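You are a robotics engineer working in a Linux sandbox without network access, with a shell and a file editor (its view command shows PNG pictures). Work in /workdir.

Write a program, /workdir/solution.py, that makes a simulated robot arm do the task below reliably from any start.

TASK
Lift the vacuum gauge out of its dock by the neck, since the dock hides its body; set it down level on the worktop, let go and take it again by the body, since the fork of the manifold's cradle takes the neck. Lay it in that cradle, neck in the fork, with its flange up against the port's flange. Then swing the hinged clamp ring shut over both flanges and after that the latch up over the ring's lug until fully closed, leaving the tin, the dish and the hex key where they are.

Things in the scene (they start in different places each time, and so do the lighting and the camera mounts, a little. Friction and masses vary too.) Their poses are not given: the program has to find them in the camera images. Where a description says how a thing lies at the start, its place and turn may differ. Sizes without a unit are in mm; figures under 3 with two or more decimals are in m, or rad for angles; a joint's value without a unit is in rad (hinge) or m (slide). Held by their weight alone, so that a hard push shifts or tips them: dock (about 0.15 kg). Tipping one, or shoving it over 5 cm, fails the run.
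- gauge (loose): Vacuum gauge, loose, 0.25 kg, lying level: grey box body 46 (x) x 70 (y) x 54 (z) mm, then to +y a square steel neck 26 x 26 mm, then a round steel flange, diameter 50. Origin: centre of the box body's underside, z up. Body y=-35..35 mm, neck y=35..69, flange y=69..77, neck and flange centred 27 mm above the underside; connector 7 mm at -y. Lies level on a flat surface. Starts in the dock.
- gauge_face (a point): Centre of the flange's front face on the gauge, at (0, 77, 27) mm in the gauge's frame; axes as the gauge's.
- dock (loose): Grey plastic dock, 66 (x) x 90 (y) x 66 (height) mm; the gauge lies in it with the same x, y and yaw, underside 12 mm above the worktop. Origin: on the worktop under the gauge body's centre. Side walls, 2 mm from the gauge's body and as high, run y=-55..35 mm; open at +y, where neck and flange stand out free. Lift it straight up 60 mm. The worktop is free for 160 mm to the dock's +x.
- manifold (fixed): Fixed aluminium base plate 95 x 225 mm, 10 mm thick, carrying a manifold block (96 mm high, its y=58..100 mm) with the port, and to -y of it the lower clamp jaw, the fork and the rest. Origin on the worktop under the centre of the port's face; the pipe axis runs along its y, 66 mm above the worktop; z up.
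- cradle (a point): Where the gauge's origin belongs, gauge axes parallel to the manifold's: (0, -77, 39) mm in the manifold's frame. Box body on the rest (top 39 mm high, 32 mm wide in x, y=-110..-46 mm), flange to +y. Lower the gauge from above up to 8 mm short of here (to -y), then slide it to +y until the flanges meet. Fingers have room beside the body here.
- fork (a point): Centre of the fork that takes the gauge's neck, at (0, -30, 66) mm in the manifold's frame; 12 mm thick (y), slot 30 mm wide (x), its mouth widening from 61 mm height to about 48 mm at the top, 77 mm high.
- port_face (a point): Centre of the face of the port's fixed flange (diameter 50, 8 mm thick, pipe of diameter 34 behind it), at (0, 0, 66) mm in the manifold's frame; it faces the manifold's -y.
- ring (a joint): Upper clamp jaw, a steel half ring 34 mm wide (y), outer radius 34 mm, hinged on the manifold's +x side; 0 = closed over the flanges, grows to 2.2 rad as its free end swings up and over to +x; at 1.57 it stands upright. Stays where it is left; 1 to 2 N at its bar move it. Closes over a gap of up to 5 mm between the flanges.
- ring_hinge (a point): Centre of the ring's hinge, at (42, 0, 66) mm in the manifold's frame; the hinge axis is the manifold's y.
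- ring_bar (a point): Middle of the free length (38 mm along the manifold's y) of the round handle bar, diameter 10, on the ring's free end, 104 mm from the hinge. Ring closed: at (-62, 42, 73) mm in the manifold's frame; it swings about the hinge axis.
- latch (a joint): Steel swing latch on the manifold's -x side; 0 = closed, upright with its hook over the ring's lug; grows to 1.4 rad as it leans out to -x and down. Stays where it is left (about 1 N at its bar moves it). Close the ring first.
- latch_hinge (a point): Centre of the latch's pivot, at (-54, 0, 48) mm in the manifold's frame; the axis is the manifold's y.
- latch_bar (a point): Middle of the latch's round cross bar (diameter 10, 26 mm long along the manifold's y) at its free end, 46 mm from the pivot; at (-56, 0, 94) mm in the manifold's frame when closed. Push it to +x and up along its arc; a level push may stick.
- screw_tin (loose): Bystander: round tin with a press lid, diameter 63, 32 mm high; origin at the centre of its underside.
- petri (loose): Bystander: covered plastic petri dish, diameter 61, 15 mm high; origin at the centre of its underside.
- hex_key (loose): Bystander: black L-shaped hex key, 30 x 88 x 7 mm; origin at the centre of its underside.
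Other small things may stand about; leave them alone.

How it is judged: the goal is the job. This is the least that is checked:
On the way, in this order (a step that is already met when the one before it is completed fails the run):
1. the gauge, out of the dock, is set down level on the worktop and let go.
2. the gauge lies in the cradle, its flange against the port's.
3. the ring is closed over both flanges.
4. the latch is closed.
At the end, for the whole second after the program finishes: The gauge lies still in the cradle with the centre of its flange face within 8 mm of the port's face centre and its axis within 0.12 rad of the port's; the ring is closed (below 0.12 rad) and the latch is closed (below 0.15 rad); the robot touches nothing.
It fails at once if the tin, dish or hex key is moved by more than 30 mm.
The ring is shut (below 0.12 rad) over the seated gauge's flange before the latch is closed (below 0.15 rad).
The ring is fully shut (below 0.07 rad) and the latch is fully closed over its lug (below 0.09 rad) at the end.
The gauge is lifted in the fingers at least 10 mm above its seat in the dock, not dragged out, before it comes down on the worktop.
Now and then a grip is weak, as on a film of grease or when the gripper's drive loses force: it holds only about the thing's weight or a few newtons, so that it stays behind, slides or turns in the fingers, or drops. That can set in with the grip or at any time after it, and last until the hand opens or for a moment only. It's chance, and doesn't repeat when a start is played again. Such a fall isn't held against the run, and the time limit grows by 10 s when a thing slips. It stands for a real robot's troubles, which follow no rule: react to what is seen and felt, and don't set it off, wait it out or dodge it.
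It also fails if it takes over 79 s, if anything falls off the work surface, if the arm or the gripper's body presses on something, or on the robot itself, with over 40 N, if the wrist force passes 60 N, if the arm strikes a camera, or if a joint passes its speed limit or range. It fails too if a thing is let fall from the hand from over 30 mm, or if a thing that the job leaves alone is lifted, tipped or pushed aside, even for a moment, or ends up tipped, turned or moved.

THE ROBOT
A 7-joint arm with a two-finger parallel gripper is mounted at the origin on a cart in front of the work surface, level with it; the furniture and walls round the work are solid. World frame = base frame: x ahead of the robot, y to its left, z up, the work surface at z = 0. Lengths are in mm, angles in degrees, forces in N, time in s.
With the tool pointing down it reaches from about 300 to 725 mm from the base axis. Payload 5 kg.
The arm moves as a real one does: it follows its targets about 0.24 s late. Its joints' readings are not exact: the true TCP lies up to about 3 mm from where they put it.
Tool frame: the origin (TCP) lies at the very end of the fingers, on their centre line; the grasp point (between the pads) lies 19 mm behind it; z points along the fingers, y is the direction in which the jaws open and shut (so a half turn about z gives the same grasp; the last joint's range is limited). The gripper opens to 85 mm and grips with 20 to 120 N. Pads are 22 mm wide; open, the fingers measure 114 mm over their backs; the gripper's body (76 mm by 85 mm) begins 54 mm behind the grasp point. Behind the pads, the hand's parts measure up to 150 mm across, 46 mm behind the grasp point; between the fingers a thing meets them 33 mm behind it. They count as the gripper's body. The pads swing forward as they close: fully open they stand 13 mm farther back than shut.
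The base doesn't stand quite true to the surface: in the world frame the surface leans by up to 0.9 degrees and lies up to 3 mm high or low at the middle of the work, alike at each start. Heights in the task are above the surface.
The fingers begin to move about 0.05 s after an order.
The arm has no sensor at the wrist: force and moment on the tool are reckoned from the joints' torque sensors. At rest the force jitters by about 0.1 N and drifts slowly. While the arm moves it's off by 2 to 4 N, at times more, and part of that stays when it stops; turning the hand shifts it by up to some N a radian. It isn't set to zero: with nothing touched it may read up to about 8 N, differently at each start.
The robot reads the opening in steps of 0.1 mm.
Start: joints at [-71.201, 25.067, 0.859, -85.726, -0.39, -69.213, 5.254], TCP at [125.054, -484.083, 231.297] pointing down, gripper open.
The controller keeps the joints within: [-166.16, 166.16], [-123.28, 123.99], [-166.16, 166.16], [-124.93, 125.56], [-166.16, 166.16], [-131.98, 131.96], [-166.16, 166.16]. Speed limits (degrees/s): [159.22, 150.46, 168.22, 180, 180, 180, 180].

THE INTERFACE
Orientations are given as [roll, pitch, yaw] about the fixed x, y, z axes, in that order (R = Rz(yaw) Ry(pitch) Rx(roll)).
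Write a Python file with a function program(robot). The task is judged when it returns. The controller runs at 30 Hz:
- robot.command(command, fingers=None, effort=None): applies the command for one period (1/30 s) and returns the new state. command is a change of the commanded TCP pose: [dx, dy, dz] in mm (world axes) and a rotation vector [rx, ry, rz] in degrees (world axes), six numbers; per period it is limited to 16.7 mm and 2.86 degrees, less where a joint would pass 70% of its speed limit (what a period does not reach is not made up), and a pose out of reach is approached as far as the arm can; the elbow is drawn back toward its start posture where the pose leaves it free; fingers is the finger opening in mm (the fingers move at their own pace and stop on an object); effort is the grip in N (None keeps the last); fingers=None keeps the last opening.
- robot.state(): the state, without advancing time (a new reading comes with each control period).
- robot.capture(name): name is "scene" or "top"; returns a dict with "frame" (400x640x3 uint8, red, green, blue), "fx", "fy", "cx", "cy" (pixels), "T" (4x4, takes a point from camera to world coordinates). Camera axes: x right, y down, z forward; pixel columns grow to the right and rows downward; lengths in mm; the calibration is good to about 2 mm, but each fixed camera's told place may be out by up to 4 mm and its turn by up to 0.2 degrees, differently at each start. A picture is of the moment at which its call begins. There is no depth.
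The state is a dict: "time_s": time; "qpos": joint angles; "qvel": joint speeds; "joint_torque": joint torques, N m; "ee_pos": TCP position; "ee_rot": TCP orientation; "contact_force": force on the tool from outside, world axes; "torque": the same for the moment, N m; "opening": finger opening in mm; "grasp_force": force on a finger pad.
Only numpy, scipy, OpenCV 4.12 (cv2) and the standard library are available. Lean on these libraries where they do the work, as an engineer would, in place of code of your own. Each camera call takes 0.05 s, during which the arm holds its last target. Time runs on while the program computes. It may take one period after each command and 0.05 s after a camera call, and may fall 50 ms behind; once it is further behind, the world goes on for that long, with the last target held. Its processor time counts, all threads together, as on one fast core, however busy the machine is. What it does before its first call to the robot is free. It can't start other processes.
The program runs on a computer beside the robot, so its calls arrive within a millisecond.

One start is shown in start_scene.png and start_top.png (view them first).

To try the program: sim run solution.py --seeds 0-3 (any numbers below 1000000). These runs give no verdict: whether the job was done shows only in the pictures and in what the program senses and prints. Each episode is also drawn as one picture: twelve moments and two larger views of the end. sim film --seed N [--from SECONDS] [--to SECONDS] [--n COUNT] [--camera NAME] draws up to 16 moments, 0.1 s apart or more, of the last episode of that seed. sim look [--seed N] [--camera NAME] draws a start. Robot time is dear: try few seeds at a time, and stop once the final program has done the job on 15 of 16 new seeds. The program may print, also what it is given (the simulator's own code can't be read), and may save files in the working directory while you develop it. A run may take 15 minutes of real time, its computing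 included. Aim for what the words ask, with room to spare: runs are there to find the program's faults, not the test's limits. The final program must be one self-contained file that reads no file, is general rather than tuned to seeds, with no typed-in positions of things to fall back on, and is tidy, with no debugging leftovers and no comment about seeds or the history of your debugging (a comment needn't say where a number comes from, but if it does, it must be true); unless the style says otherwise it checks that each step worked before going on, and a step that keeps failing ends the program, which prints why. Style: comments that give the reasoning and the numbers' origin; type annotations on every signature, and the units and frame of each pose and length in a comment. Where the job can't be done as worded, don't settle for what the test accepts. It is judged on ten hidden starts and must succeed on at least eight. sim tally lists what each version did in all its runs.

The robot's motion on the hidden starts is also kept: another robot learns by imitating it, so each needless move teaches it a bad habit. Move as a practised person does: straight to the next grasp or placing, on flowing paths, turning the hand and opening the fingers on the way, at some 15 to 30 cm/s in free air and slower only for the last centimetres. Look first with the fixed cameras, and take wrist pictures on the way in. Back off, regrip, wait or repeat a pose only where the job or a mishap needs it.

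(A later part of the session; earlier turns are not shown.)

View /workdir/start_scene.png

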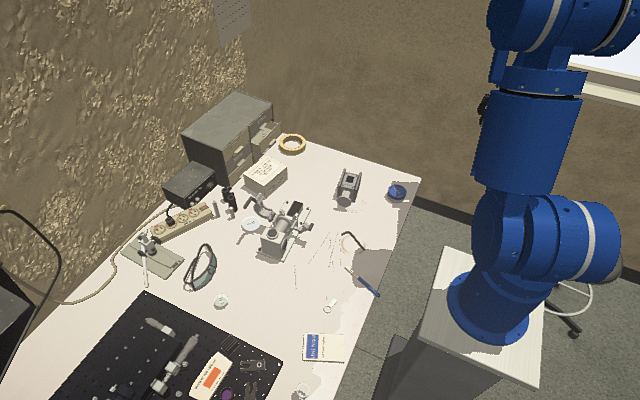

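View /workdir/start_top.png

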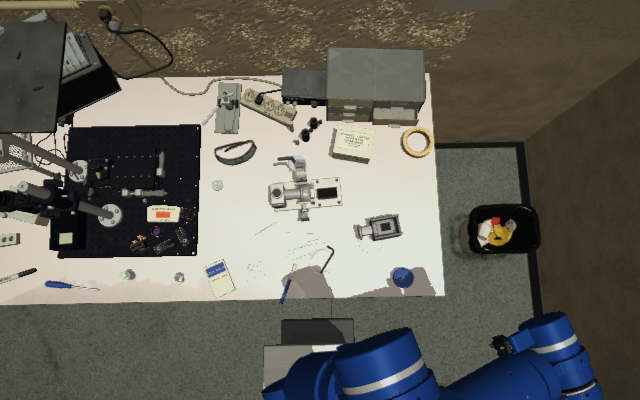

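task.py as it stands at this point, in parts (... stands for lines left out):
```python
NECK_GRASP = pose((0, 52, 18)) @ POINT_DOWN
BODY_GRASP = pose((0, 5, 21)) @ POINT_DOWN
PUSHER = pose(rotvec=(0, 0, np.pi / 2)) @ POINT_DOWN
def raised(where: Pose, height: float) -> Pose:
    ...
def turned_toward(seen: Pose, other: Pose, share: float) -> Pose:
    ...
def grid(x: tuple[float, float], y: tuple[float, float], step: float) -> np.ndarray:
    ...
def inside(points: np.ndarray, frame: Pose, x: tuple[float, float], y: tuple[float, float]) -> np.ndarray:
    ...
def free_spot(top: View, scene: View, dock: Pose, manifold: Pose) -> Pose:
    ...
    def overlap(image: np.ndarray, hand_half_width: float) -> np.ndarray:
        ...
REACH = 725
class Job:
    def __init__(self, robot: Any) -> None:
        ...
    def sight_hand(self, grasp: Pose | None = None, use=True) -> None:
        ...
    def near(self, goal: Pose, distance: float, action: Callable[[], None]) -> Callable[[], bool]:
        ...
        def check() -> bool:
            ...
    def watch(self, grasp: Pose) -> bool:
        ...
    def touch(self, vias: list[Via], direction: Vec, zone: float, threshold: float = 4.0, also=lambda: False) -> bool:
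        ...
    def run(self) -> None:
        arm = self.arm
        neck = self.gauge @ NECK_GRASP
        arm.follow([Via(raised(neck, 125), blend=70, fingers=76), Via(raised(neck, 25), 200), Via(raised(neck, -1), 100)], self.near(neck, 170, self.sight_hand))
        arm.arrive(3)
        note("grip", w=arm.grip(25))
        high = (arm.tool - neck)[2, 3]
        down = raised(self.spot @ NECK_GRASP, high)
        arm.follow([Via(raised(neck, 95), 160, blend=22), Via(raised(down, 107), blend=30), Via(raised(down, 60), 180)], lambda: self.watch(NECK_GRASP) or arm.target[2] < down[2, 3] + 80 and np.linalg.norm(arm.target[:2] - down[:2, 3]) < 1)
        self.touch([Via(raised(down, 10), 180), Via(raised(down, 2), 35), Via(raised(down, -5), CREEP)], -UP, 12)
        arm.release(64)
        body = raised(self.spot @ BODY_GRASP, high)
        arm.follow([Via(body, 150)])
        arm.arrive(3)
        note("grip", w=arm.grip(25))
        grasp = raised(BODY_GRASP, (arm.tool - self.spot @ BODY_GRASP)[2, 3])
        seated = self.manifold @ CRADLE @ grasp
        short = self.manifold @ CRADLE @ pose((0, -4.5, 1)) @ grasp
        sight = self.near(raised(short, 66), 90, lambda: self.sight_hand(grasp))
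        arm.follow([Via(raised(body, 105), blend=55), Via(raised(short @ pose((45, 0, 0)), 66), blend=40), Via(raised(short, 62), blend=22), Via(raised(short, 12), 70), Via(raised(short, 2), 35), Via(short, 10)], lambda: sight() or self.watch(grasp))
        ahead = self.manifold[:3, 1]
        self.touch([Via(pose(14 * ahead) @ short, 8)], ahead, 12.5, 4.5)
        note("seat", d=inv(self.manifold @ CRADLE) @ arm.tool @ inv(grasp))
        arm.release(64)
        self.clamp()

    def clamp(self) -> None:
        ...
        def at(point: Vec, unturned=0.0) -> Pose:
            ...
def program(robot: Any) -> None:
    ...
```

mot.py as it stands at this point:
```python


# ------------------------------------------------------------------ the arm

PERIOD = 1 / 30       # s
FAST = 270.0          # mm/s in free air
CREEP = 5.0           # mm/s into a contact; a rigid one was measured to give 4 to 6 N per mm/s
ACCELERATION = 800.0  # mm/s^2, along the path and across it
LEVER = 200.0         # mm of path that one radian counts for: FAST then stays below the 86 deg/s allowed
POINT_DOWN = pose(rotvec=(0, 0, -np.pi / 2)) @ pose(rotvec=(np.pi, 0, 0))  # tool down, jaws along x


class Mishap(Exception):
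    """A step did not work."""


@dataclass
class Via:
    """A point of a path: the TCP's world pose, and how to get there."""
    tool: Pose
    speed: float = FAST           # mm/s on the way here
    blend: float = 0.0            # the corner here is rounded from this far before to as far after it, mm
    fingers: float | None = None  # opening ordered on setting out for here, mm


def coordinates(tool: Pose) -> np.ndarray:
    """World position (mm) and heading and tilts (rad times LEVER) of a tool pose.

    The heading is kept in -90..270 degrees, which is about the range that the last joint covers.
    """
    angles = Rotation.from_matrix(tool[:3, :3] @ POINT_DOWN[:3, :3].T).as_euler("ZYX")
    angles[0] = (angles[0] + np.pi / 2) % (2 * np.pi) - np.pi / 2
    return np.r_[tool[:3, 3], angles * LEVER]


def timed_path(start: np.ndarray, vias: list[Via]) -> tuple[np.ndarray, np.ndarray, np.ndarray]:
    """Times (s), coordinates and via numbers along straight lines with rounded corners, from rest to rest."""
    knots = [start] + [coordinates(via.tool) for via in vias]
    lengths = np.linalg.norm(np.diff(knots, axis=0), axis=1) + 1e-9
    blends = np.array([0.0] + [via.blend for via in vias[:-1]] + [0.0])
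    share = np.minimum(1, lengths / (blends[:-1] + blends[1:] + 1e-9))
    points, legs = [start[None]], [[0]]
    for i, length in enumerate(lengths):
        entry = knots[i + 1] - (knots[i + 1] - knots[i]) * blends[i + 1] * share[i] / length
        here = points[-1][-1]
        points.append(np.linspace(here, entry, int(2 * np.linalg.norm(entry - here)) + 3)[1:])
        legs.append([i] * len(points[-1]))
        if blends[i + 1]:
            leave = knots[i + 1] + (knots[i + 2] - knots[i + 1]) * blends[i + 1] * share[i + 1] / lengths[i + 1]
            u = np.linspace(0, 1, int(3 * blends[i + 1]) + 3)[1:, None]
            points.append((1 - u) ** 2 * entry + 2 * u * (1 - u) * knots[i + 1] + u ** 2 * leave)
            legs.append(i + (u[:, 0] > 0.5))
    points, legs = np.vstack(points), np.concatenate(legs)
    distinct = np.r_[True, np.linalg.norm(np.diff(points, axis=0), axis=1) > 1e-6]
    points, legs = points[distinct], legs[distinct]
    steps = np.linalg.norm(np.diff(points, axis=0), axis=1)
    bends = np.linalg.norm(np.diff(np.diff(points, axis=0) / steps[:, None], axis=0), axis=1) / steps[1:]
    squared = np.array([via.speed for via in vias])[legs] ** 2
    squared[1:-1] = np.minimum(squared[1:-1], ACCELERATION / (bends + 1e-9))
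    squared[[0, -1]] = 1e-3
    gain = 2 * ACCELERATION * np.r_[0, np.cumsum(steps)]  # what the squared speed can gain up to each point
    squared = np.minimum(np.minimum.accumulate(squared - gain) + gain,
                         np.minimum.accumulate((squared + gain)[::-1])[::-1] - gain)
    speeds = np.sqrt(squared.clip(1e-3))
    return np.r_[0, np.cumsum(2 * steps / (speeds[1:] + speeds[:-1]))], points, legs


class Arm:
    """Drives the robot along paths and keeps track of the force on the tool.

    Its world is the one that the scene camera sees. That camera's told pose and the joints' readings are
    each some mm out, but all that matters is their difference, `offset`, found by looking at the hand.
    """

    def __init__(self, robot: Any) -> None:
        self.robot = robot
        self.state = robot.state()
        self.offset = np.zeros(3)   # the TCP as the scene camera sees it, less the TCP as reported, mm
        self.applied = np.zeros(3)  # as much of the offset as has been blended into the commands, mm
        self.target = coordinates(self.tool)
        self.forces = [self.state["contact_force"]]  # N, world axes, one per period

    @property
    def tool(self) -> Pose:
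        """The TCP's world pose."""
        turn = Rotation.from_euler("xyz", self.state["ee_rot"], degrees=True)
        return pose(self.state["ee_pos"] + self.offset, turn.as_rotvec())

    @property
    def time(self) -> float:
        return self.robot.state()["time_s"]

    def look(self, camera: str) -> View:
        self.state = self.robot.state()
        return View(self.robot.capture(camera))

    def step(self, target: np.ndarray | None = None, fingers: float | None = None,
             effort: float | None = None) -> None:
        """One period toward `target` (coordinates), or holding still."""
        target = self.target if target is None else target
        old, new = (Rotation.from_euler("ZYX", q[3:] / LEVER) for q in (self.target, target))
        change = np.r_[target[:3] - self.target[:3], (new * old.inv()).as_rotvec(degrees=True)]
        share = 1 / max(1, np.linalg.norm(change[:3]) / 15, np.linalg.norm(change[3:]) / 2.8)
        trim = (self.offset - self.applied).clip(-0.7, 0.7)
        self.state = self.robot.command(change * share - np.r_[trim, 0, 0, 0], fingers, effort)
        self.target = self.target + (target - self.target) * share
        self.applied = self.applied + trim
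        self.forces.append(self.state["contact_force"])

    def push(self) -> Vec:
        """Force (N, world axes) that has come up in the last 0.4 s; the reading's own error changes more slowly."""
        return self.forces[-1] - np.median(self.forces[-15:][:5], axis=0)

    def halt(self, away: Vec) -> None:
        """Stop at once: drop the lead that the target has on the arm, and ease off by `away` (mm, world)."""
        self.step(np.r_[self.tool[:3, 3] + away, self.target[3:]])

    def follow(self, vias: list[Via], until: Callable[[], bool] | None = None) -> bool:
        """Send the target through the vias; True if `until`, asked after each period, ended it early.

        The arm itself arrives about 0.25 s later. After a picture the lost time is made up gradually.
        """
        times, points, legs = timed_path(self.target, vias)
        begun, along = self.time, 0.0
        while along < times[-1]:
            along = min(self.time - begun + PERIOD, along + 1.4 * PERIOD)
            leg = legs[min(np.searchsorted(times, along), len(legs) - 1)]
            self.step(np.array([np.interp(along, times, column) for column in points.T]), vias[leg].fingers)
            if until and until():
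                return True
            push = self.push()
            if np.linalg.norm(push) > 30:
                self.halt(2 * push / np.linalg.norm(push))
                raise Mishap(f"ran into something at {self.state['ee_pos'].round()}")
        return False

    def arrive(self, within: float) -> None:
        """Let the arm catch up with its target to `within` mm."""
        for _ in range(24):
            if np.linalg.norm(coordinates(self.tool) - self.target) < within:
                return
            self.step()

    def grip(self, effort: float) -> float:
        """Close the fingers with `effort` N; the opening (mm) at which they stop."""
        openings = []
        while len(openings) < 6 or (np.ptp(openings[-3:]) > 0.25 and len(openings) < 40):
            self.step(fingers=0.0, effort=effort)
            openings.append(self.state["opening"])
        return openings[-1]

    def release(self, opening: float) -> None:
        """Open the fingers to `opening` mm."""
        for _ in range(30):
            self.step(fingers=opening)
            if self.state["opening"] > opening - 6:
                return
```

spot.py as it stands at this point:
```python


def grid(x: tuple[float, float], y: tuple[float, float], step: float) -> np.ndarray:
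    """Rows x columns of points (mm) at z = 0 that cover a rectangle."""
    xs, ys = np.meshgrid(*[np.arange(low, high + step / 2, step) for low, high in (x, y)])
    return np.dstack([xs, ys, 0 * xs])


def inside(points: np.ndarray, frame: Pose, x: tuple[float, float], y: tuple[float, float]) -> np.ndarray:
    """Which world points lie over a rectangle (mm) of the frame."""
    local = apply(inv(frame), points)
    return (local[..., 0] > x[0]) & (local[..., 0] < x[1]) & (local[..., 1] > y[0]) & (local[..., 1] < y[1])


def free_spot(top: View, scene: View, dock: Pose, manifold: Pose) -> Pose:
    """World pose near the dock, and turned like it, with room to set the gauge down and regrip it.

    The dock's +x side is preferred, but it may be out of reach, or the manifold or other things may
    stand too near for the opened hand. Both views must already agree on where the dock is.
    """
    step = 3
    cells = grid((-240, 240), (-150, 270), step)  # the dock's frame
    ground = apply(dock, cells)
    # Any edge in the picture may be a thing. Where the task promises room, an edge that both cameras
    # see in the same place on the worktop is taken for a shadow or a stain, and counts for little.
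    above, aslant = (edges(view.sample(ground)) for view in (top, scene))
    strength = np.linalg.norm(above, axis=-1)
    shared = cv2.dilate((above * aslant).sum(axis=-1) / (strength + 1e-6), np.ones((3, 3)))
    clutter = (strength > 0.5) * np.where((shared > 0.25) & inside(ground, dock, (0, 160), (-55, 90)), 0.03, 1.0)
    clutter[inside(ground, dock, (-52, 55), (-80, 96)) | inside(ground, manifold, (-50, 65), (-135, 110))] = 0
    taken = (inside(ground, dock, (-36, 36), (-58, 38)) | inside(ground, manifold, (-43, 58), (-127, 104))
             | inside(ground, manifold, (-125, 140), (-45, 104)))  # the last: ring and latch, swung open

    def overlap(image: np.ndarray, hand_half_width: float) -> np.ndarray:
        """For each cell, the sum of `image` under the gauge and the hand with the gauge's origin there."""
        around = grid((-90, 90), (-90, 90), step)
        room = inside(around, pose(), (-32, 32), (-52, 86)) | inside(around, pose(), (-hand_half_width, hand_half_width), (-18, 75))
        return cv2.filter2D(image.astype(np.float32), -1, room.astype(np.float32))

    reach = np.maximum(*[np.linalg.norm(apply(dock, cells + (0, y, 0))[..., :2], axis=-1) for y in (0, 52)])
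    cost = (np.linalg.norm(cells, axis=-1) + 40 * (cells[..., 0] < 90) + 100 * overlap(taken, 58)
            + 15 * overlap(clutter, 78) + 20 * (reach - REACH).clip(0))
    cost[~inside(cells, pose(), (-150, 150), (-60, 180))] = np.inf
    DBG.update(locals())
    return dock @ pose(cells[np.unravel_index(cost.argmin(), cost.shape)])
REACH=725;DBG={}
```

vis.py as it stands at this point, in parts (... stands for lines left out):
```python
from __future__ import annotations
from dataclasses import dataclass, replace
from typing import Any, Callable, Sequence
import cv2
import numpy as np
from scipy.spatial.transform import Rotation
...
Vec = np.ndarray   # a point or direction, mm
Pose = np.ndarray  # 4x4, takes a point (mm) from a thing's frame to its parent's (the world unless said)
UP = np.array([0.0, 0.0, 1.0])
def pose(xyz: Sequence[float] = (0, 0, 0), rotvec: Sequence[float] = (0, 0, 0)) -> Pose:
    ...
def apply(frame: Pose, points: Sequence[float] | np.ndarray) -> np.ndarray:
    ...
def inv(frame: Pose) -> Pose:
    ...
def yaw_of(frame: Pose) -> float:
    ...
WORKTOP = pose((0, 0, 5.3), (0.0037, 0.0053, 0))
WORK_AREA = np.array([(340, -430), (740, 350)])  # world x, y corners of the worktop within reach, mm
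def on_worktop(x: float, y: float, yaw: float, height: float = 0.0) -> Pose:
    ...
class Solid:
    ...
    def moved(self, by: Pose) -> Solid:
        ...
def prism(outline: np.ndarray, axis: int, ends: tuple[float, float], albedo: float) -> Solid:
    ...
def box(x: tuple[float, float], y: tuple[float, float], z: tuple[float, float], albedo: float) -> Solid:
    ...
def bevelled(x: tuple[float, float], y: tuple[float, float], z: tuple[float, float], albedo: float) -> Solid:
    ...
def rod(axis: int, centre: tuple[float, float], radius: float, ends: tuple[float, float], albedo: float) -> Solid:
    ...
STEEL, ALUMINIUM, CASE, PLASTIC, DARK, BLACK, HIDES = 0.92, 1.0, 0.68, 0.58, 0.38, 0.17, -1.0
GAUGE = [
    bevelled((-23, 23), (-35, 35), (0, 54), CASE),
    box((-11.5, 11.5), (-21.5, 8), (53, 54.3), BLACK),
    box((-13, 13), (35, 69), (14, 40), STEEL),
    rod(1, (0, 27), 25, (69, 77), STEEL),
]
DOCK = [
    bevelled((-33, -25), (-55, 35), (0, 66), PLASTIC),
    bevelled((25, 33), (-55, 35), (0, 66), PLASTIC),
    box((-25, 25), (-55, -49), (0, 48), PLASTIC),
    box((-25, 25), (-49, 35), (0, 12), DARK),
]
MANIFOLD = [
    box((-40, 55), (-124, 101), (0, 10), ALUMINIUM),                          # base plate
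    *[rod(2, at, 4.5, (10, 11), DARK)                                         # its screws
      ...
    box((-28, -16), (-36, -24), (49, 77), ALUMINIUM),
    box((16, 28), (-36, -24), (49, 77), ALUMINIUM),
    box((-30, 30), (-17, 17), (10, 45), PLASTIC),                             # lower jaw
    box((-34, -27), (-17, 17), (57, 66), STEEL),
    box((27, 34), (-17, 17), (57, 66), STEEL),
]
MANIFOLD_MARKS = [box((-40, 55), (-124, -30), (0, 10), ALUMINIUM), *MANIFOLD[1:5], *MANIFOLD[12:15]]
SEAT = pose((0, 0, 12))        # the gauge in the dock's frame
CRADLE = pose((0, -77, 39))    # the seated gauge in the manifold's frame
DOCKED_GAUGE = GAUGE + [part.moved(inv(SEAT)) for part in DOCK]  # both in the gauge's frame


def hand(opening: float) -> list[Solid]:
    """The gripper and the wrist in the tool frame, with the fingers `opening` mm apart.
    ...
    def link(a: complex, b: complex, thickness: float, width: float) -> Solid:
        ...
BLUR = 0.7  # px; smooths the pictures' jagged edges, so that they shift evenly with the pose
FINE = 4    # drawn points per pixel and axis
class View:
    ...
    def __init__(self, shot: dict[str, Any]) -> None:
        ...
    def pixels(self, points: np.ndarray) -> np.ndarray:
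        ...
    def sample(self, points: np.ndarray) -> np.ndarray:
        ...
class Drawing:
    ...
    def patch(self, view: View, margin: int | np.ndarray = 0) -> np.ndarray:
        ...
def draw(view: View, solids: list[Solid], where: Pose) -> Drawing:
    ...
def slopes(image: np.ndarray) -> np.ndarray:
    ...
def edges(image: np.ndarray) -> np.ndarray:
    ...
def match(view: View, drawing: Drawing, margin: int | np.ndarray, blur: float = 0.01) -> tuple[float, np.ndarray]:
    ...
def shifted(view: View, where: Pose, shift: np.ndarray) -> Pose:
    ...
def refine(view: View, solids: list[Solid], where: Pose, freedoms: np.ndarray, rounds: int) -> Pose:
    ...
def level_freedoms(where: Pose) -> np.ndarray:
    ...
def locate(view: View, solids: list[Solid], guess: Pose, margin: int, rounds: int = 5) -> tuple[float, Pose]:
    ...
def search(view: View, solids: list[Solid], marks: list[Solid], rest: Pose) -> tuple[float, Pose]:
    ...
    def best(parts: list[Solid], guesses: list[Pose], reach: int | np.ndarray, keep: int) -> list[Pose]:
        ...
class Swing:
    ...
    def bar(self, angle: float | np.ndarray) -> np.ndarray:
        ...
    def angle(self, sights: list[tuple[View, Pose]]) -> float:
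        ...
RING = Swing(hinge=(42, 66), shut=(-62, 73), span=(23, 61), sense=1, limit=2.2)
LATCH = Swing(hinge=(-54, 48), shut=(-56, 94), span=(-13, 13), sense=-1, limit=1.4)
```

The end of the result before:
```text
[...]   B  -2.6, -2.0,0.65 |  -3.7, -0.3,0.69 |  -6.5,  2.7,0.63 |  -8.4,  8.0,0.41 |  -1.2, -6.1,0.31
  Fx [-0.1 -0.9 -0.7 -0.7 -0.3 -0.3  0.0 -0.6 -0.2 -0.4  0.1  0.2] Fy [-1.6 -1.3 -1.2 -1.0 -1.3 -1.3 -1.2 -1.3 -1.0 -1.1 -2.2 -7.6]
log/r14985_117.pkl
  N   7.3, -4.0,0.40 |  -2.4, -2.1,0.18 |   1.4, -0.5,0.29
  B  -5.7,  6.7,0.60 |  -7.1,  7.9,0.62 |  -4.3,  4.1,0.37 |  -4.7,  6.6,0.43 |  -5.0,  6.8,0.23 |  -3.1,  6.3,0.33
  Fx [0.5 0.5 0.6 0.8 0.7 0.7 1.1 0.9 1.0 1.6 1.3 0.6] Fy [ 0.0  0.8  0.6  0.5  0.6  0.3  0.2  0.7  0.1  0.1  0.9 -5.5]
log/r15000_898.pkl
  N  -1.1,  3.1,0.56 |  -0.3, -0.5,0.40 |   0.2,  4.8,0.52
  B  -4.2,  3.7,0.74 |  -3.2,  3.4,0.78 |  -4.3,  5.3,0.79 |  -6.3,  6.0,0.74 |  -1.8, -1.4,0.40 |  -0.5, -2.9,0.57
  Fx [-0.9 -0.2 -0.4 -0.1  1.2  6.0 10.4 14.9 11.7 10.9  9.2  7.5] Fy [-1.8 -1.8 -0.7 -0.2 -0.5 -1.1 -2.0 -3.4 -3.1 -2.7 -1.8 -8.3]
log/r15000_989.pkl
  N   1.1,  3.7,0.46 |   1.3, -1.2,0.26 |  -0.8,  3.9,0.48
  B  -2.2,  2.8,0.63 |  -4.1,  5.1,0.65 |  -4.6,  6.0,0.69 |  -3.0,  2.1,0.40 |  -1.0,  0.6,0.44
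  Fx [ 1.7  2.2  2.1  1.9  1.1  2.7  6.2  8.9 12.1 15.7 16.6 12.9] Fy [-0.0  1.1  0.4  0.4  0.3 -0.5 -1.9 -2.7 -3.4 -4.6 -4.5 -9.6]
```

```bash
cd /workdir; python3 - <<'E'
t=open('task.py').read().replace("arm.grip(25)","arm.grip(20)")
t=t.replace("        seated = self.manifold @ CRADLE @ grasp\n",'''        for v in (15, 25, 40, 70):
            arm.follow([Via(raised(body, 30))]); arm.arrive(2)
            felt = arm.follow([Via(raised(body, -25), v)], lambda: arm.push()[2] > 4)
            n = len(arm.forces); z0 = arm.tool[2, 3]
            arm.halt(4 * UP)
            for _ in range(12): arm.step()
            note("slam", v=v, z=z0 - body[2, 3], f=np.array(arm.forces[n - 2:n + 9])[:, 2].round())
        return
''')
open('x.py','w').write(t)
E
cat vis.py mot.py x.py devtail.py > devx.py; sim run devx.py --seeds 3-4 | grep -v hand
```

```text
seed 3: ran (12.94 s, 0.71 s of it while the program computed)
  peaks (forces smoothed over 0.04 s; joint_speed as a share of its limit): {'wrist_N': 54.66, 'joint_speed': 0.24}
  printed:
    log/r15181_888.pkl
    0.81 init m=[497.2, 128.7, 3.2, 0.2, 0.3, 2.4] g=[573.6, -325.4, 13.1, 0.2, 0.3, -9.9] off=[1.12, 1.41, 0.01] ring=1.8 latch=0.74 spot=[517.9, -260.8, 1.6, 0.2, 0.3, -9.9]
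    4.46 grip w=25.59
    6.78 touch felt=1.0 left=9.83
    8.07 grip w=45.69
    11.44 slam v=15.0 z=0.55 f=[-2.0, 26.0, 50.0, 53.0, 54.0, 54.0, 54.0, 54.0, 54.0, 54.0, 54.0]
    gave up ran into something at [ 517. -255.   23.]
seed 4: ran (13.63 s, 0.73 s of it while the program computed)
  peaks (forces smoothed over 0.04 s; joint_speed as a share of its limit): {'wrist_N': 31.41, 'joint_speed': 0.25}
  printed:
    log/r15181_592.pkl
    0.83 init m=[523.0, 201.3, 3.3, 0.2, 0.3, -12.1] g=[584.0, -307.6, 13.1, 0.2, 0.3, -13.3] off=[3.03, -0.75, -0.02] ring=1.8 latch=0.85 spot=[660.6, -270.2, 0.8, 0.2, 0.3, -13.3]
    4.58 grip w=25.73
    7.37 touch felt=1.0 left=5.09
    8.67 grip w=45.83
    12.03 slam v=15.0 z=0.29 f=[0.0, 31.0, 35.0, 31.0, 31.0, 31.0, 31.0, 31.0, 31.0, 31.0, 31.0]
    gave up ran into something at [ 659. -263.   23.]
seed 3 drawn, picture: /workdir/pics/film_49_3.png
seed 4 drawn, picture: /workdir/pics/film_49_4.png
2 run
```

```bash
cd /workdir; python3 - <<'E'
s=open('mot.py').read()
s=s.replace('''CREEP = 5.0           # mm/s into a contact; a rigid one was measured to give 4 to 6 N per mm/s
''','''SLOW = 10.0           # mm/s where a contact may come early: a rigid one gave 2 to 5 N per mm/s, and 60 N is the limit
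CREEP = 5.0           # mm/s into a contact that is meant
REACH = 725.0         # mm from the base axis with the tool pointing down
''')
assert 'SLOW' in s
a=s.index('    def follow('); b=s.index('    def arrive')
s=s[:a]+'''    def follow(self, vias: list[Via], *watchers: Callable[[], bool]) -> bool:
        """Send the target through the vias; True if a watcher, asked after each period, ended it early.

        The arm itself arrives about 0.25 s later. After a picture the lost time is made up gradually.
        """
        times, points, legs = timed_path(self.target, vias)
        begun, along = self.time, 0.0
        while along < times[-1]:
            along = min(self.time - begun + PERIOD, along + 1.4 * PERIOD)
            self.leg = int(legs[min(np.searchsorted(times, along), len(legs) - 1)])
            self.step(np.array([np.interp(along, times, column) for column in points.T]), vias[self.leg].fingers)
            if any(watcher() for watcher in watchers):
                return True
            push = self.push()
            if np.linalg.norm(push) > 25:
                self.back_off(push / np.linalg.norm(push), 3)
                raise Mishap(f"the hand ran into something at {self.tool[:3, 3].round()} mm")
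        return False

    def back_off(self, direction: Vec, distance: float) -> None:
        """Come `distance` mm off a contact. The joints' friction holds them until the target is some 8 mm away."""
        goal = np.r_[self.tool[:3, 3] + distance * direction, self.target[3:]]
        for extra in (8, 8, 0, 0, 0, 0, 0, 0, 0, 0, 0, 0, 0, 0, 0):
            self.step(goal + np.r_[extra * direction, 0, 0, 0])

'''+s[b:]
s=s.replace("        self.forces = [self.state","        self.leg = 0                # number of the via that the target is heading for\n        self.forces = [self.state")
s=s.replace('''    def halt(self, away: Vec) -> None:''','''    def halt(self, away: Vec | float = 0.0) -> None:''')
s=s.replace('''    def step(self, target''','''    def distance(self, goal: Pose) -> float:
        """How far (mm) the TCP is from a world pose."""
        return float(np.linalg.norm((self.tool - goal)[:3, 3]))

    def step(self, target''')
open('mot.py','w').write(s)

sp=open('spot.py').read().replace("    DBG.update(locals())\n","").replace("REACH=725;DBG={}\n","")
sp=sp.replace('''    taken = (inside(ground, dock, (-36, 36), (-58, 38)) | inside(ground, manifold, (-43, 58), (-127, 104))
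             | inside(ground, manifold, (-125, 140), (-45, 104)))  # the last: ring and latch, swung open
''','')
sp=sp.replace('''def free_spot(''','''def taken(points: np.ndarray, dock: Pose, manifold: Pose) -> np.ndarray:
    """Which world points lie within 3 mm of the dock, of the manifold's plate, or of where ring and latch swing."""
    return (inside(points, dock, (-36, 36), (-58, 38)) | inside(points, manifold, (-43, 58), (-127, 104))
            | inside(points, manifold, (-125, 140), (-45, 104)))


def free_spot(''')
sp=sp.replace('''        room = inside(around, pose(), (-32, 32), (-52, 86)) | inside(around, pose(), (-hand_half_width, hand_half_width), (-18, 75))
''','''        room = (inside(around, pose(), (-32, 32), (-52, 86))
                | inside(around, pose(), (-hand_half_width, hand_half_width), (-18, 75)))
''')
a=sp.index("    cost = (np"); b=sp.index("    cost[~inside")
sp=sp[:a]+'''    onward = np.linalg.norm(ground - apply(manifold, CRADLE[:3, 3]), axis=-1)
    # The cost is in mm of travel. The half-open fingers need 58 mm each side; unknown things get 20 mm more.
    cost = (np.linalg.norm(cells, axis=-1) + 0.4 * onward + 60 * (cells[..., 0] < 90) + 20 * (reach - REACH).clip(0)
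            + 100 * overlap(taken(ground, dock, manifold), 58) + 15 * overlap(clutter, 78))
'''+sp[b:]
sp=sp.replace("Both views must already agree on where the dock is.","The two views must have been brought into line with each other.")
open('spot2.py','w').write("\n\n# ------------------------------------------------------------------ room on the worktop\n"+sp[1:])
E
cat > task.py <<'E'


# ------------------------------------------------------------------ the job

# Tool poses in the gauge's frame, jaws across the gauge. The 22 mm pads fit the middle of the 34 mm neck.
# On the body they sit toward the heavy flange end, and high enough for the links to clear the dock beside it.
NECK_GRASP = pose((0, 52, 18)) @ POINT_DOWN
BODY_GRASP = pose((0, 5, 21)) @ POINT_DOWN
NECK_WIDTH, BODY_WIDTH = 26.0, 46.0  # mm
EFFORT = 40.0        # N; at 20 to 25 N the gauge sagged in the fingers in some runs
CARRY = 105.0        # mm above the worktop for the gauge's underside: over dock, fork and latch
HAND_BIAS = 1.5      # mm; the fitted hand lies this much to +x of where contacts with fork and latch put the fingers
GOOD_MATCH = 0.42    # agreement of edges below which a thing counts as not seen
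LOOKOUT = pose((290, -390, 200)) @ POINT_DOWN  # world; with the hand here the arm hides the work from neither camera
ATTEMPTS = 4


def raised(where: Pose, height: float) -> Pose:
    """A world pose moved up by `height` mm."""
    return pose(height * UP) @ where


def hiding(solids: list[Solid], by: Pose) -> list[Solid]:
    """The solids moved into another thing's frame, to be drawn only as what hides that thing."""
    return [replace(solid.moved(by), albedo=HIDES) for solid in solids]


def lowering(goal: Pose, speed: float, slow_from: float) -> list[Via]:
    """Straight down to the tool's world pose `goal`, at `speed` at first and SLOW for the last `slow_from` mm."""
    return [Via(raised(goal, slow_from + 9), speed), Via(raised(goal, slow_from), 35), Via(goal, SLOW)]


class Job:
    """The steps of the task, with what is known of the scene. Poses are in the world as the scene camera sees it."""

    def __init__(self, robot: Any) -> None:
        self.arm = Arm(robot)
        self.top_shift = np.zeros(3)  # where the scene camera sees a thing, less where the top camera does, mm
        self.grasp: Pose | None = None  # the tool in the gauge's frame while the gauge is held
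        self.width = 0.0              # opening on the held gauge, mm
        self.slipped = False          # whether the present grip has been felt to weaken
        top, scene = self.look_from_top(), self.arm.look("scene")
        self.manifold, manifold_from_top = self.find("manifold", top, scene, MANIFOLD, MANIFOLD_MARKS, pose())
        self.gauge, gauge_from_top = self.find("gauge", top, scene, DOCKED_GAUGE, DOCKED_GAUGE, SEAT)
        self.dock = self.gauge @ inv(SEAT)
        sights = [(top, manifold_from_top), (scene, self.manifold)]
        self.ring, self.latch = RING.angle(sights), LATCH.angle(sights)
        self.top_shift = (self.gauge - gauge_from_top)[:3, 3]
        self.arm.offset = self.top_shift / 2  # until the hand is seen, each camera is trusted alike
        top.from_world = top.from_world @ pose(-self.top_shift)
        self.spot = free_spot(top, scene, self.dock, self.manifold)
        note("init", m=self.manifold, g=self.gauge, off=self.arm.offset, ring=self.ring, latch=self.latch, spot=self.spot)

    # ---- looking

    def look_from_top(self) -> View:
        """A picture from the top camera, brought into line with the scene camera."""
        view = self.arm.look("top")
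        view.from_world = view.from_world @ pose(-self.top_shift)
        return view

    @staticmethod
    def find(name: str, top: View, scene: View, solids: list[Solid], marks: list[Solid],
             rest: Pose) -> tuple[Pose, Pose]:
        """A level thing's world pose by the scene camera and by the top camera, which is the surer of its heading."""
        top_score, from_top = search(top, solids, marks, rest)
        scene_score, seen = locate(scene, solids, from_top, 6)
        note("find", s=[top_score, scene_score])
        if top_score + scene_score < 2 * GOOD_MATCH:
            raise Mishap(f"the {name} is not to be seen")
        return seen @ pose(rotvec=(0, 0, 0.65 * yaw_of(inv(seen) @ from_top))), from_top

    def sight_hand(self) -> None:
        """Measure the arm's offset in a picture of the hand. It changes by some 3 mm from dock to manifold."""
        arm = self.arm
        view = arm.look("scene")
        solids = hand(arm.state["opening"])
        if self.grasp is not None:
            solids += [part.moved(inv(self.grasp)) for part in GAUGE]
        score, shift = match(view, draw(view, solids, arm.tool), 3)
        seen = shifted(view, arm.tool, shift)
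        seen = refine(view, solids, seen, level_freedoms(seen)[:2], 3)
        note("hand", s=score, d=(seen - arm.tool)[:2, 3] - (HAND_BIAS, 0))
        if score > GOOD_MATCH:
            arm.offset = arm.offset + (seen - arm.tool)[:3, 3] - (HAND_BIAS, 0, 0)

    def once_near(self, goal: Pose, distance: float, action: Callable[[], None]) -> Callable[[], bool]:
        """A watcher that runs `action` in passing, when the TCP first comes within `distance` mm of `goal`."""
        pending = [action]

        def watcher() -> bool:
            if pending and self.arm.distance(goal) < distance:
                pending.pop()()
            return False
        return watcher

    def see_in_cradle(self, scene: View) -> Pose | None:
        """The gauge's pose relative to its seated pose, if it lies on the cradle's rest."""
        seated = self.manifold @ CRADLE
        solids = (GAUGE + hiding(MANIFOLD_FRONT, inv(CRADLE))
                  + hiding(hand(self.arm.state["opening"]), inv(seated) @ self.arm.tool))
        score, seen = locate(scene, solids, seated, 3, 4)
        note("cradle", s=score, d=inv(seated) @ seen)
        off = inv(seated) @ seen
        return off if score > 0.5 and abs(off[0, 3]) < 6 and abs(yaw_of(off)) < 0.15 else None

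    def check_seated(self) -> None:
        """The flanges must meet: a gap of 3 mm is too much, as the picture is good to about 1 mm."""
        off = self.see_in_cradle(self.arm.look("scene"))
        if off is None or off[1, 3] < -2:
            self.arm.halt()
            raise Mishap("the gauge is not up against the port")

    # ---- holding the gauge

    def close_on(self, grasp: Pose, width: float) -> None:
        """Close the fingers, which have been sent to `grasp` on the gauge, and check that they stop at `width` mm."""
        arm = self.arm
        arm.arrive(3)
        opening = arm.grip(EFFORT)
        note("grip", w=opening)
        if abs(opening - width) > 2:
            raise Mishap(f"the fingers stopped at {opening:.1f} mm, not at {width:.0f} mm")
        # The height at which the arm really stopped tells later just where the gauge will touch down.
        self.grasp = raised(grasp, (arm.tool - self.gauge @ grasp)[2, 3])
        self.width, self.slipped = opening, False

    def grip_weakens(self) -> bool:
        """Watcher: True when the grip is first felt to fail. If the gauge is gone, the step is given up."""
        state = self.arm.state
        if state["opening"] < self.width - 5:
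            self.arm.halt()
            self.grasp = None
            raise Mishap("the gauge slipped out of the fingers")
        # A sound grip keeps its force to within a tenth, and its opening to within two steps of the reading.
        if not self.slipped and (state["grasp_force"] < 0.75 * EFFORT or abs(state["opening"] - self.width) > 0.6):
            self.slipped = True
            note("weak", f=state["grasp_force"], w=state["opening"])
            return True
        return False

    def carry(self, route: list[Via], goal: Pose, speed: float, beyond: list[Via],
              *watchers: Callable[[], bool]) -> bool:
        """Take the gauge along `route` and down to the tool's world pose `goal`; True if a watcher ended it.

        After a slip it may hang up to the length of the pads lower, so it then comes down slowly from higher up.
        """
        arm = self.arm
        while True:
            careful = self.slipped
            descent = lowering(goal, speed, 32 if careful else 7)
            if not route:
                descent = [via for via in descent[:-1] if via.tool[2, 3] < arm.target[2]] + descent[-1:]
            ended = arm.follow(route + descent + beyond, self.grip_weakens, *watchers)
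            if self.slipped == careful:
                return ended
            route = route[arm.leg:]

    def set_down(self, route: list[Via], place: Pose) -> bool:
        """Set the gauge down at world pose `place` and let go; True if it touched just where it should."""
        arm = self.arm
        down = place @ self.grasp
        unloaded = arm.forces[-1][2]

        def landed() -> bool:
            # A gauge that hangs askew touches early and softly: go on until it has been pressed level.
            if arm.distance(down) > 45 or arm.target[2] > arm.tool[2, 3]:
                return False
            return arm.push()[2] > 4 if arm.distance(down) < 2 else arm.push()[2] > 14 or arm.forces[-1][2] > unloaded + 25

        felt = self.carry(route, raised(down, 1.5), 170, [Via(raised(down, -5), CREEP)], landed)
        early = (arm.tool - down)[2, 3]
        note("touch", felt=felt, early=early)
        arm.halt(UP)
        self.let_go()
        self.gauge = place
        return felt and abs(early) < 2.5 and not self.slipped

    def let_go(self) -> None:
        """Open to 9 mm from each side of the body."""
        self.arm.release(BODY_WIDTH + 18)
        self.grasp = None

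    # ---- the steps

    def reach_for(self, grasp: Pose, opening: float) -> None:
        """Come down on the gauge from above, fingers `opening` mm apart, correcting the aim on the way in."""
        goal = self.gauge @ grasp
        above = raised(goal, 125)
        if self.arm.distance(above) < 100:
            above[2, 3] = min(above[2, 3], self.arm.target[2])
        self.arm.follow([Via(above, blend=70, fingers=opening), Via(raised(goal, 25), 200), Via(raised(goal, -1), 100)],
                        self.once_near(goal, 150, self.sight_hand))

    def move_by_neck(self) -> None:
        """Lift the gauge by its neck, straight up until it is clear of the dock, and set it down on the free spot."""
        self.reach_for(NECK_GRASP, 76)  # wider than the dock, so that a bad aim cannot land a finger on its wall
        self.close_on(NECK_GRASP, NECK_WIDTH)
        route = [Via(raised(self.gauge @ self.grasp, 90), 160, blend=22),
                 Via(raised(self.spot @ self.grasp, 100), blend=32)]
        if not self.set_down(route, self.spot):
            raise Mishap("the gauge moved in the fingers")

    def lay_in_cradle(self, grasp: Pose) -> None:
        """Take the gauge by the body and lower it into the cradle, 4 mm short of the port and just off the rest."""
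        arm = self.arm
        self.close_on(grasp, BODY_WIDTH)
        short = self.manifold @ CRADLE @ pose((0, -4, 1.5))
        # The way in is from -y, where nothing is higher than the fork. From beside the ring, go over that too.
        x, y, _ = apply(inv(self.manifold), self.gauge[:3, 3])
        height = CARRY if y < -120 or (x < -60 and y < 0) else 200
        over = raised(short, CARRY - 40)
        route = [Via(raised(self.gauge @ self.grasp, height), blend=55),
                 Via(raised(over @ pose((0, -45, 0)) @ self.grasp, height - CARRY), blend=40),
                 Via(raised(over @ self.grasp, -4), blend=22)]
        goal = short @ self.grasp
        sight = self.once_near(route[1].tool, 55, self.sight_hand)
        if self.carry(route, goal, 70, [], sight, lambda: arm.distance(goal) < 52 and arm.push()[2] > 6):
            early = (arm.tool - goal)[2, 3]
            note("early", early=early)
            arm.back_off(UP, 1.5)
            if early > 6:
                raise Mishap(f"the gauge caught {early:.0f} mm above the cradle")
        self.slide_home()

    def slide_home(self) -> None:
        """Slide the held gauge along the cradle until its flange is felt to meet the port's, and let go."""
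        arm, axes = self.arm, self.manifold[:3, :3]
        free = np.median(arm.forces[-15:], axis=0)
        home = self.manifold @ CRADLE @ pose((0, 8, 0)) @ self.grasp
        home[2, 3] = arm.target[2]

        def met() -> bool:
            force = (arm.forces[-1] - free) @ axes
            return -force[1] > 5 + 0.4 * (abs(force[0]) + abs(force[2]))  # more than rubbing can explain

        felt = arm.follow([Via(home, 8)], met)
        note("seat", felt=felt, d=inv(self.manifold @ CRADLE) @ arm.tool @ inv(self.grasp), f=(arm.forces[-1] - free) @ axes)
        arm.halt(-0.5 * axes[:, 1])
        self.let_go()

    def pusher(self, tip: Vec, unturned: float = 0.0) -> Pose:
        """World pose of the tool with its shut fingertips at `tip` (manifold's frame, mm).

        The jaws lie along the bars, `unturned` rad short of that on the way there; the fingers then show
        a flat side 11 mm from the TCP and a flat end 22 mm wide. Near the limit of reach the hand leans
        outward, which brings the wrist, about 330 mm up, nearer to the base.
        """
        place = self.manifold @ pose(tip)
        lean = max(0.0, (np.linalg.norm(place[:2, 3]) - (REACH - 35)) / 330)
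        return place @ pose(rotvec=(0, -lean, 0)) @ pose(rotvec=(0, 0, np.pi / 2 - unturned)) @ POINT_DOWN

    def press(self, vias: list[Via], shut: Vec, direction: Vec, *watchers: Callable[[], bool]) -> bool:
        """Follow the vias, then creep on past `shut`; True if the part's stop is felt within 2.5 mm short of it.

        `shut` (the fingertips with the part closed, mm) and `direction` are in the manifold's frame.
        """
        arm, along = self.arm, self.manifold[:3, :3] @ direction
        end = self.pusher(shut)
        felt = arm.follow([*vias, Via(self.pusher(shut - 4 * direction), 35), Via(self.pusher(shut + 7 * direction), 6)],
                          lambda: arm.distance(end) < 9 and -arm.push() @ along > 4.5, *watchers)
        past = (arm.tool - end)[:3, 3] @ along
        note("press", felt=felt, past=past)
        arm.halt(-2 * along)
        return felt and past > -2.5

    def close_ring(self) -> bool:
        """Sweep the ring's bar over the top with the fingers' side, then ride it down with their ends.

        A pinch would tie the stiff arm to the bar's arc; a push leaves the bar free to slide.
        """
        bar, lie = RING.bar(self.ring), (0, 0, 5)  # the fingertips lie on the bar 5 mm above its axis
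        clear = RING.hinge[1] + 126                # over the upright ring, whose bar's top is 109 mm above the hinge
        passing = self.pusher(np.array([bar[0], -45, clear]), 0.7)
        vias = [Via(raised(self.arm.tool, 62), blend=25), Via(passing, blend=50, fingers=0)]
        if self.ring > 0.85:
            vias += [Via(self.pusher(np.array([bar[0] + 35, bar[1], clear]), 0.1), blend=30),
                     Via(self.pusher(bar + (30, 0, -9)), 160, blend=10),
                     Via(self.pusher(RING.bar(min(self.ring, 1.5)) + (16, 0, -11)), 120, blend=10)]
        else:
            vias += [Via(self.pusher(bar + (0, 0, 60)), blend=30)]
        # The bar is kept toward the leading edge at first, where it cannot escape behind the fingers.
        vias += [Via(self.pusher(RING.bar(angle) + lie + (6 * angle, 0, 0)), 130, blend=12)
                 for angle in np.linspace(np.clip(self.ring, 0.3, 0.85), 0.15, 6)]
        return self.press(vias, RING.bar(0) + lie, -UP, self.once_near(passing, 35, self.check_seated))

    def close_latch(self) -> bool:
        """Get behind the latch's bar and push it along its arc with the fingers' side.

        The fingers rise faster than the bar, so that friction lifts it where a level push would jam.
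        """
        stroke = [LATCH.bar(angle) + (-16, 0, -depth)
                  for angle, depth in zip(np.linspace(max(self.latch, 0.3), 0.2, 5), np.linspace(16, 8, 5))]
        behind = stroke[0] + (-13, 0, -7)
        vias = [Via(self.pusher(RING.bar(0) + (-6, 0, 18)), 100, blend=8),
                Via(self.pusher(np.array([behind[0] - 4, 38, 88])), blend=20), Via(self.pusher(behind), 150, blend=6),
                *[Via(self.pusher(tip), 60, blend=4) for tip in stroke]]
        return self.press(vias, LATCH.bar(0) + (-16, 0, -7), np.array([1.0, 0, 0]))

    def step_back(self) -> None:
        """Take the fingers off the clamp, out of the scene camera's way, and read both angles."""
        tip = apply(inv(self.manifold), self.arm.tool[:3, 3])
        self.arm.follow([Via(self.pusher(tip + (-14, 0, 8)), 100, blend=10),
                         Via(self.pusher(np.array([-110, -25, 150])))])
        self.arm.arrive(10)
        sights = [(self.arm.look("scene"), self.manifold)]
        self.ring, self.latch = RING.angle(sights), LATCH.angle(sights)
        note("angles", ring=self.ring, latch=self.latch)

    # ---- mishaps

    def recover(self) -> None:
        """Empty the hand, rise, and find where the gauge lies now."""
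        arm = self.arm
        if self.grasp is not None:
            above = raised(self.spot @ self.grasp, CARRY)
            rise = max(above[2, 3] - arm.tool[2, 3], 0)
            try:
                self.set_down([Via(raised(arm.tool, rise), 120, blend=15), Via(above, blend=40)], self.spot)
            except Mishap as why:
                print(f"{why}; looking for it")
                if self.grasp is not None:
                    raise
        arm.release(BODY_WIDTH + 18)
        arm.follow([Via(raised(arm.tool, max(150 - arm.tool[2, 3], 1)))])
        arm.arrive(10)
        if not self.see_where_expected(arm.look("scene")):
            arm.follow([Via(raised(arm.tool, max(200 - arm.tool[2, 3], 1)), blend=25), Via(LOOKOUT)])
            arm.arrive(30)
            self.see_anywhere(self.look_from_top(), arm.look("scene"))

    def see_where_expected(self, scene: View) -> bool:
        """Look for the gauge in the cradle and about where it last lay."""
        off = self.see_in_cradle(scene)
        if off is not None:
            self.gauge = self.manifold @ CRADLE @ pose((0, off[1, 3], 0))
            return True
        docked = self.height() > 6 and self.height() < 20
        solids = DOCKED_GAUGE if docked else GAUGE
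        hidden = hiding(hand(self.arm.state["opening"]), inv(self.gauge) @ self.arm.tool)
        _, seen = locate(scene, solids + hidden, self.gauge, 5, 8)
        score = match(scene, draw(scene, solids + hidden, seen), 0)[0]
        note("expected", s=score, d=inv(self.gauge) @ seen)
        if score < 0.72:
            return False
        self.gauge = seen
        return True

    def see_anywhere(self, top: View, scene: View) -> None:
        raise Mishap("lost")

    def height(self) -> float:
        """Of the gauge's origin above the worktop, mm."""
        return float((inv(WORKTOP) @ self.gauge)[2, 3])

    # ---- all of it

    def seat_gauge(self) -> None:
        """Bring the gauge from wherever it lies to the port."""
        if np.linalg.norm((self.gauge - self.manifold @ CRADLE)[:3, 3]) < 20:
            self.reach_for(BODY_GRASP, BODY_WIDTH + 24)
            self.close_on(BODY_GRASP, BODY_WIDTH)
            self.arm.back_off(UP, 1.5)
            self.slide_home()
            return
        fingers = apply(self.gauge, grid((-52, 52), (-10, 20), 5))
        if taken(fingers, self.dock, self.manifold).any():
            self.move_by_neck()
            self.arm.follow([Via(self.gauge @ BODY_GRASP, 150)])  # the open fingers slide back along the gauge
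        else:
            self.reach_for(BODY_GRASP, BODY_WIDTH + 24)
        self.lay_in_cradle(BODY_GRASP)

    def run(self) -> None:
        """Do the job, starting over from what the cameras show when a step fails."""
        for attempt in range(1, ATTEMPTS + 1):
            try:
                self.seat_gauge()
                ring_shut = self.close_ring()
                break
            except Mishap as why:
                if attempt == ATTEMPTS:
                    raise
                print(f"{why}; trying again")
                self.recover()
        if not ring_shut:
            self.step_back()
            if not self.close_ring():
                raise Mishap("the ring does not shut")
        for _ in range(2):
            latch_shut = self.close_latch()
            self.step_back()
            if latch_shut and max(self.ring, self.latch) < 0.2:
                return
        raise Mishap("the latch does not shut")


def program(robot: Any) -> None:
    try:
        Job(robot).run()
    except Mishap as why:
        print(f"Stopped: {why}.")
E
python3 - <<'E'
s=open('/workdir/vis.py').read()
s=s.replace("SEAT = pose(","MANIFOLD_FRONT = [*MANIFOLD[6:12], *MANIFOLD[15:17]]\nSEAT = pose(")
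open('/workdir/vis.py','w').write(s)
E
cat > mk.sh <<'E'
cat vis.py mot.py spot2.py task.py devtail.py > dev.py
E
sh mk.sh; sim run dev.py --seeds 3-7 | grep -v "^ *printed"
```

```text
seed 3: ran (23.39 s, 0.72 s of it while the program computed)
  peaks (forces smoothed over 0.04 s; joint_speed as a share of its limit): {'wrist_N': 11.62, 'joint_speed': 0.31}
    log/r15404_442.pkl
    0.51 find s=[0.76, 0.74]
    0.82 find s=[0.89, 0.69]
    0.82 init m=[497.2, 128.7, 3.2, 0.2, 0.3, 2.4] g=[573.6, -325.4, 13.1, 0.2, 0.3, -9.9] off=[1.12, 1.41, 0.01] ring=1.8 latch=0.74 spot=[574.3, -234.1, 1.5, 0.2, 0.3, -9.9]
    2.98 hand s=0.71 d=[-1.19, -3.38]
    4.51 grip w=25.19
    7.71 touch felt=1.0 early=-0.01
    8.97 grip w=45.43
    10.56 hand s=0.69 d=[-0.8, 0.83]
    13.59 seat felt=1.0 d=[0.4, 3.2, 1.9, -0.1, -0.1, 0.1] f=[-0.58, -5.69, -0.46]
    15.04 cradle s=0.69 d=[2.0, 1.1, -0.0, -0.0, 0.0, 0.9]
    18.57 press felt=1.0 past=0.23
    21.21 press felt=1.0 past=-0.44
    22.09 angles ring=-0.0 latch=0.02
seed 4: ran (14.15 s, 0.75 s of it while the program computed)
  peaks (forces smoothed over 0.04 s; joint_speed as a share of its limit): {'wrist_N': 11.47, 'joint_speed': 0.25}
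    log/r15404_362.pkl
    0.53 find s=[0.79, 0.75]
    0.85 find s=[0.92, 0.77]
    0.85 init m=[523.0, 201.3, 3.3, 0.2, 0.3, -12.2] g=[584.0, -307.6, 13.1, 0.2, 0.3, -13.2] off=[3.03, -0.75, -0.02] ring=1.8 latch=0.84 spot=[589.9, -216.5, 1.4, 0.2, 0.3, -13.2]
    3.07 hand s=0.74 d=[-4.96, -1.25]
    4.63 grip w=25.19
    7.83 touch felt=1.0 early=0.04
    9.10 grip w=45.43
    9.30 weak f=16.46 w=45.83
    the gauge slipped out of the fingers; trying again
    10.78 cradle s=0.24 d=[-1.2, 15.4, -0.0, -0.0, 0.0, 0.1]
    10.78 expected s=0.72 d=[0.1, -1.1, 0.0, -0.0, 0.0, 1.3]
    Stopped: lost.
seed 5: ran (24.15 s, 0.75 s of it while the program computed)
  peaks (forces smoothed over 0.04 s; joint_speed as a share of its limit): {'wrist_N': 15.63, 'joint_speed': 0.34}
    log/r15404_755.pkl
    0.53 find s=[0.77, 0.7]
    0.85 find s=[0.87, 0.65]
    0.85 init m=[627.2, 133.3, 2.5, 0.2, 0.3, -6.1] g=[452.6, -330.2, 13.7, 0.1, 0.3, -25.4] off=[3.11, -0.8, -0.02] ring=1.79 latch=0.92 spot=[557.0, -320.1, 1.2, 0.1, 0.3, -25.4]
    2.70 hand s=0.67 d=[-0.76, -1.21]
    4.23 grip w=25.19
    7.47 touch felt=1.0 early=0.13
    8.87 grip w=45.43
    10.78 hand s=0.68 d=[-0.58, -0.6]
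    13.78 seat felt=1.0 d=[1.0, 3.3, 1.9, -0.0, -0.2, 0.1] f=[-1.21, -6.91, -0.75]
    15.20 cradle s=0.8 d=[0.9, 1.0, 0.0, -0.0, 0.0, 1.7]
    18.83 press felt=1.0 past=0.1
    21.97 press felt=1.0 past=1.13
    22.85 angles ring=-0.01 latch=-0.01
seed 6: ran (23.57 s, 0.78 s of it while the program computed)
  peaks (forces smoothed over 0.04 s; joint_speed as a share of its limit): {'wrist_N': 15.69, 'joint_speed': 0.33}
    log/r15404_714.pkl
    0.55 find s=[0.77, 0.75]
    0.88 find s=[0.88, 0.88]
    0.88 init m=[559.5, 185.9, 3.0, 0.2, 0.3, -5.1] g=[438.1, -229.8, 14.1, 0.1, 0.3, -3.1] off=[1.31, 0.88, -0.01] ring=1.75 latch=0.9 spot=[530.8, -180.7, 1.7, 0.1, 0.3, -3.1]
    2.79 hand s=0.72 d=[-0.11, -2.5]
    4.36 grip w=25.19
    7.59 touch felt=1.0 early=0.16
    8.86 grip w=45.43
    10.44 hand s=0.71 d=[0.12, -0.5]
    13.41 seat felt=1.0 d=[1.1, 3.0, 1.9, -0.1, -0.2, 0.0] f=[-0.16, -8.49, -0.97]
    14.82 cradle s=0.82 d=[1.3, 0.8, 0.0, -0.0, 0.0, 1.0]
    18.32 press felt=1.0 past=0.06
    21.39 press felt=1.0 past=0.77
    22.27 angles ring=0.01 latch=0.0
seed 7: ran (23.24 s, 0.81 s of it while the program computed)
  peaks (forces smoothed over 0.04 s; joint_speed as a share of its limit): {'wrist_N': 11.7, 'joint_speed': 0.32}
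    log/r15429_714.pkl
    0.58 find s=[0.77, 0.72]
    0.91 find s=[0.91, 0.9]
    0.91 init m=[480.9, 144.8, 3.3, 0.2, 0.3, -7.8] g=[503.9, -182.2, 13.9, 0.3, 0.2, 18.4] off=[-2.69, 1.61, 0.02] ring=1.72 latch=0.68 spot=[572.2, -102.5, 1.9, 0.3, 0.2, 18.4]
    3.02 hand s=0.73 d=[-3.15, 1.59]
    4.59 grip w=25.33
    7.86 touch felt=1.0 early=-0.21
    9.19 grip w=45.56
    10.51 hand s=0.62 d=[-0.45, -0.8]
    13.74 seat felt=1.0 d=[0.6, 4.0, 1.8, -0.1, -0.1, -0.0] f=[-2.45, -7.47, 2.1]
    15.19 cradle s=0.79 d=[1.3, 0.7, -0.0, -0.0, 0.0, 3.0]
    18.62 press felt=1.0 past=0.14
    21.06 press felt=1.0 past=-0.9
    21.94 angles ring=0.01 latch=0.03
seed 3 drawn, picture: /workdir/pics/film_54_3.png
seed 4 drawn, picture: /workdir/pics/film_54_4.png
seed 5 drawn, picture: /workdir/pics/film_54_5.png
seed 6 drawn, picture: /workdir/pics/film_54_6.png
seed 7 drawn, picture: /workdir/pics/film_54_7.png
5 run
```

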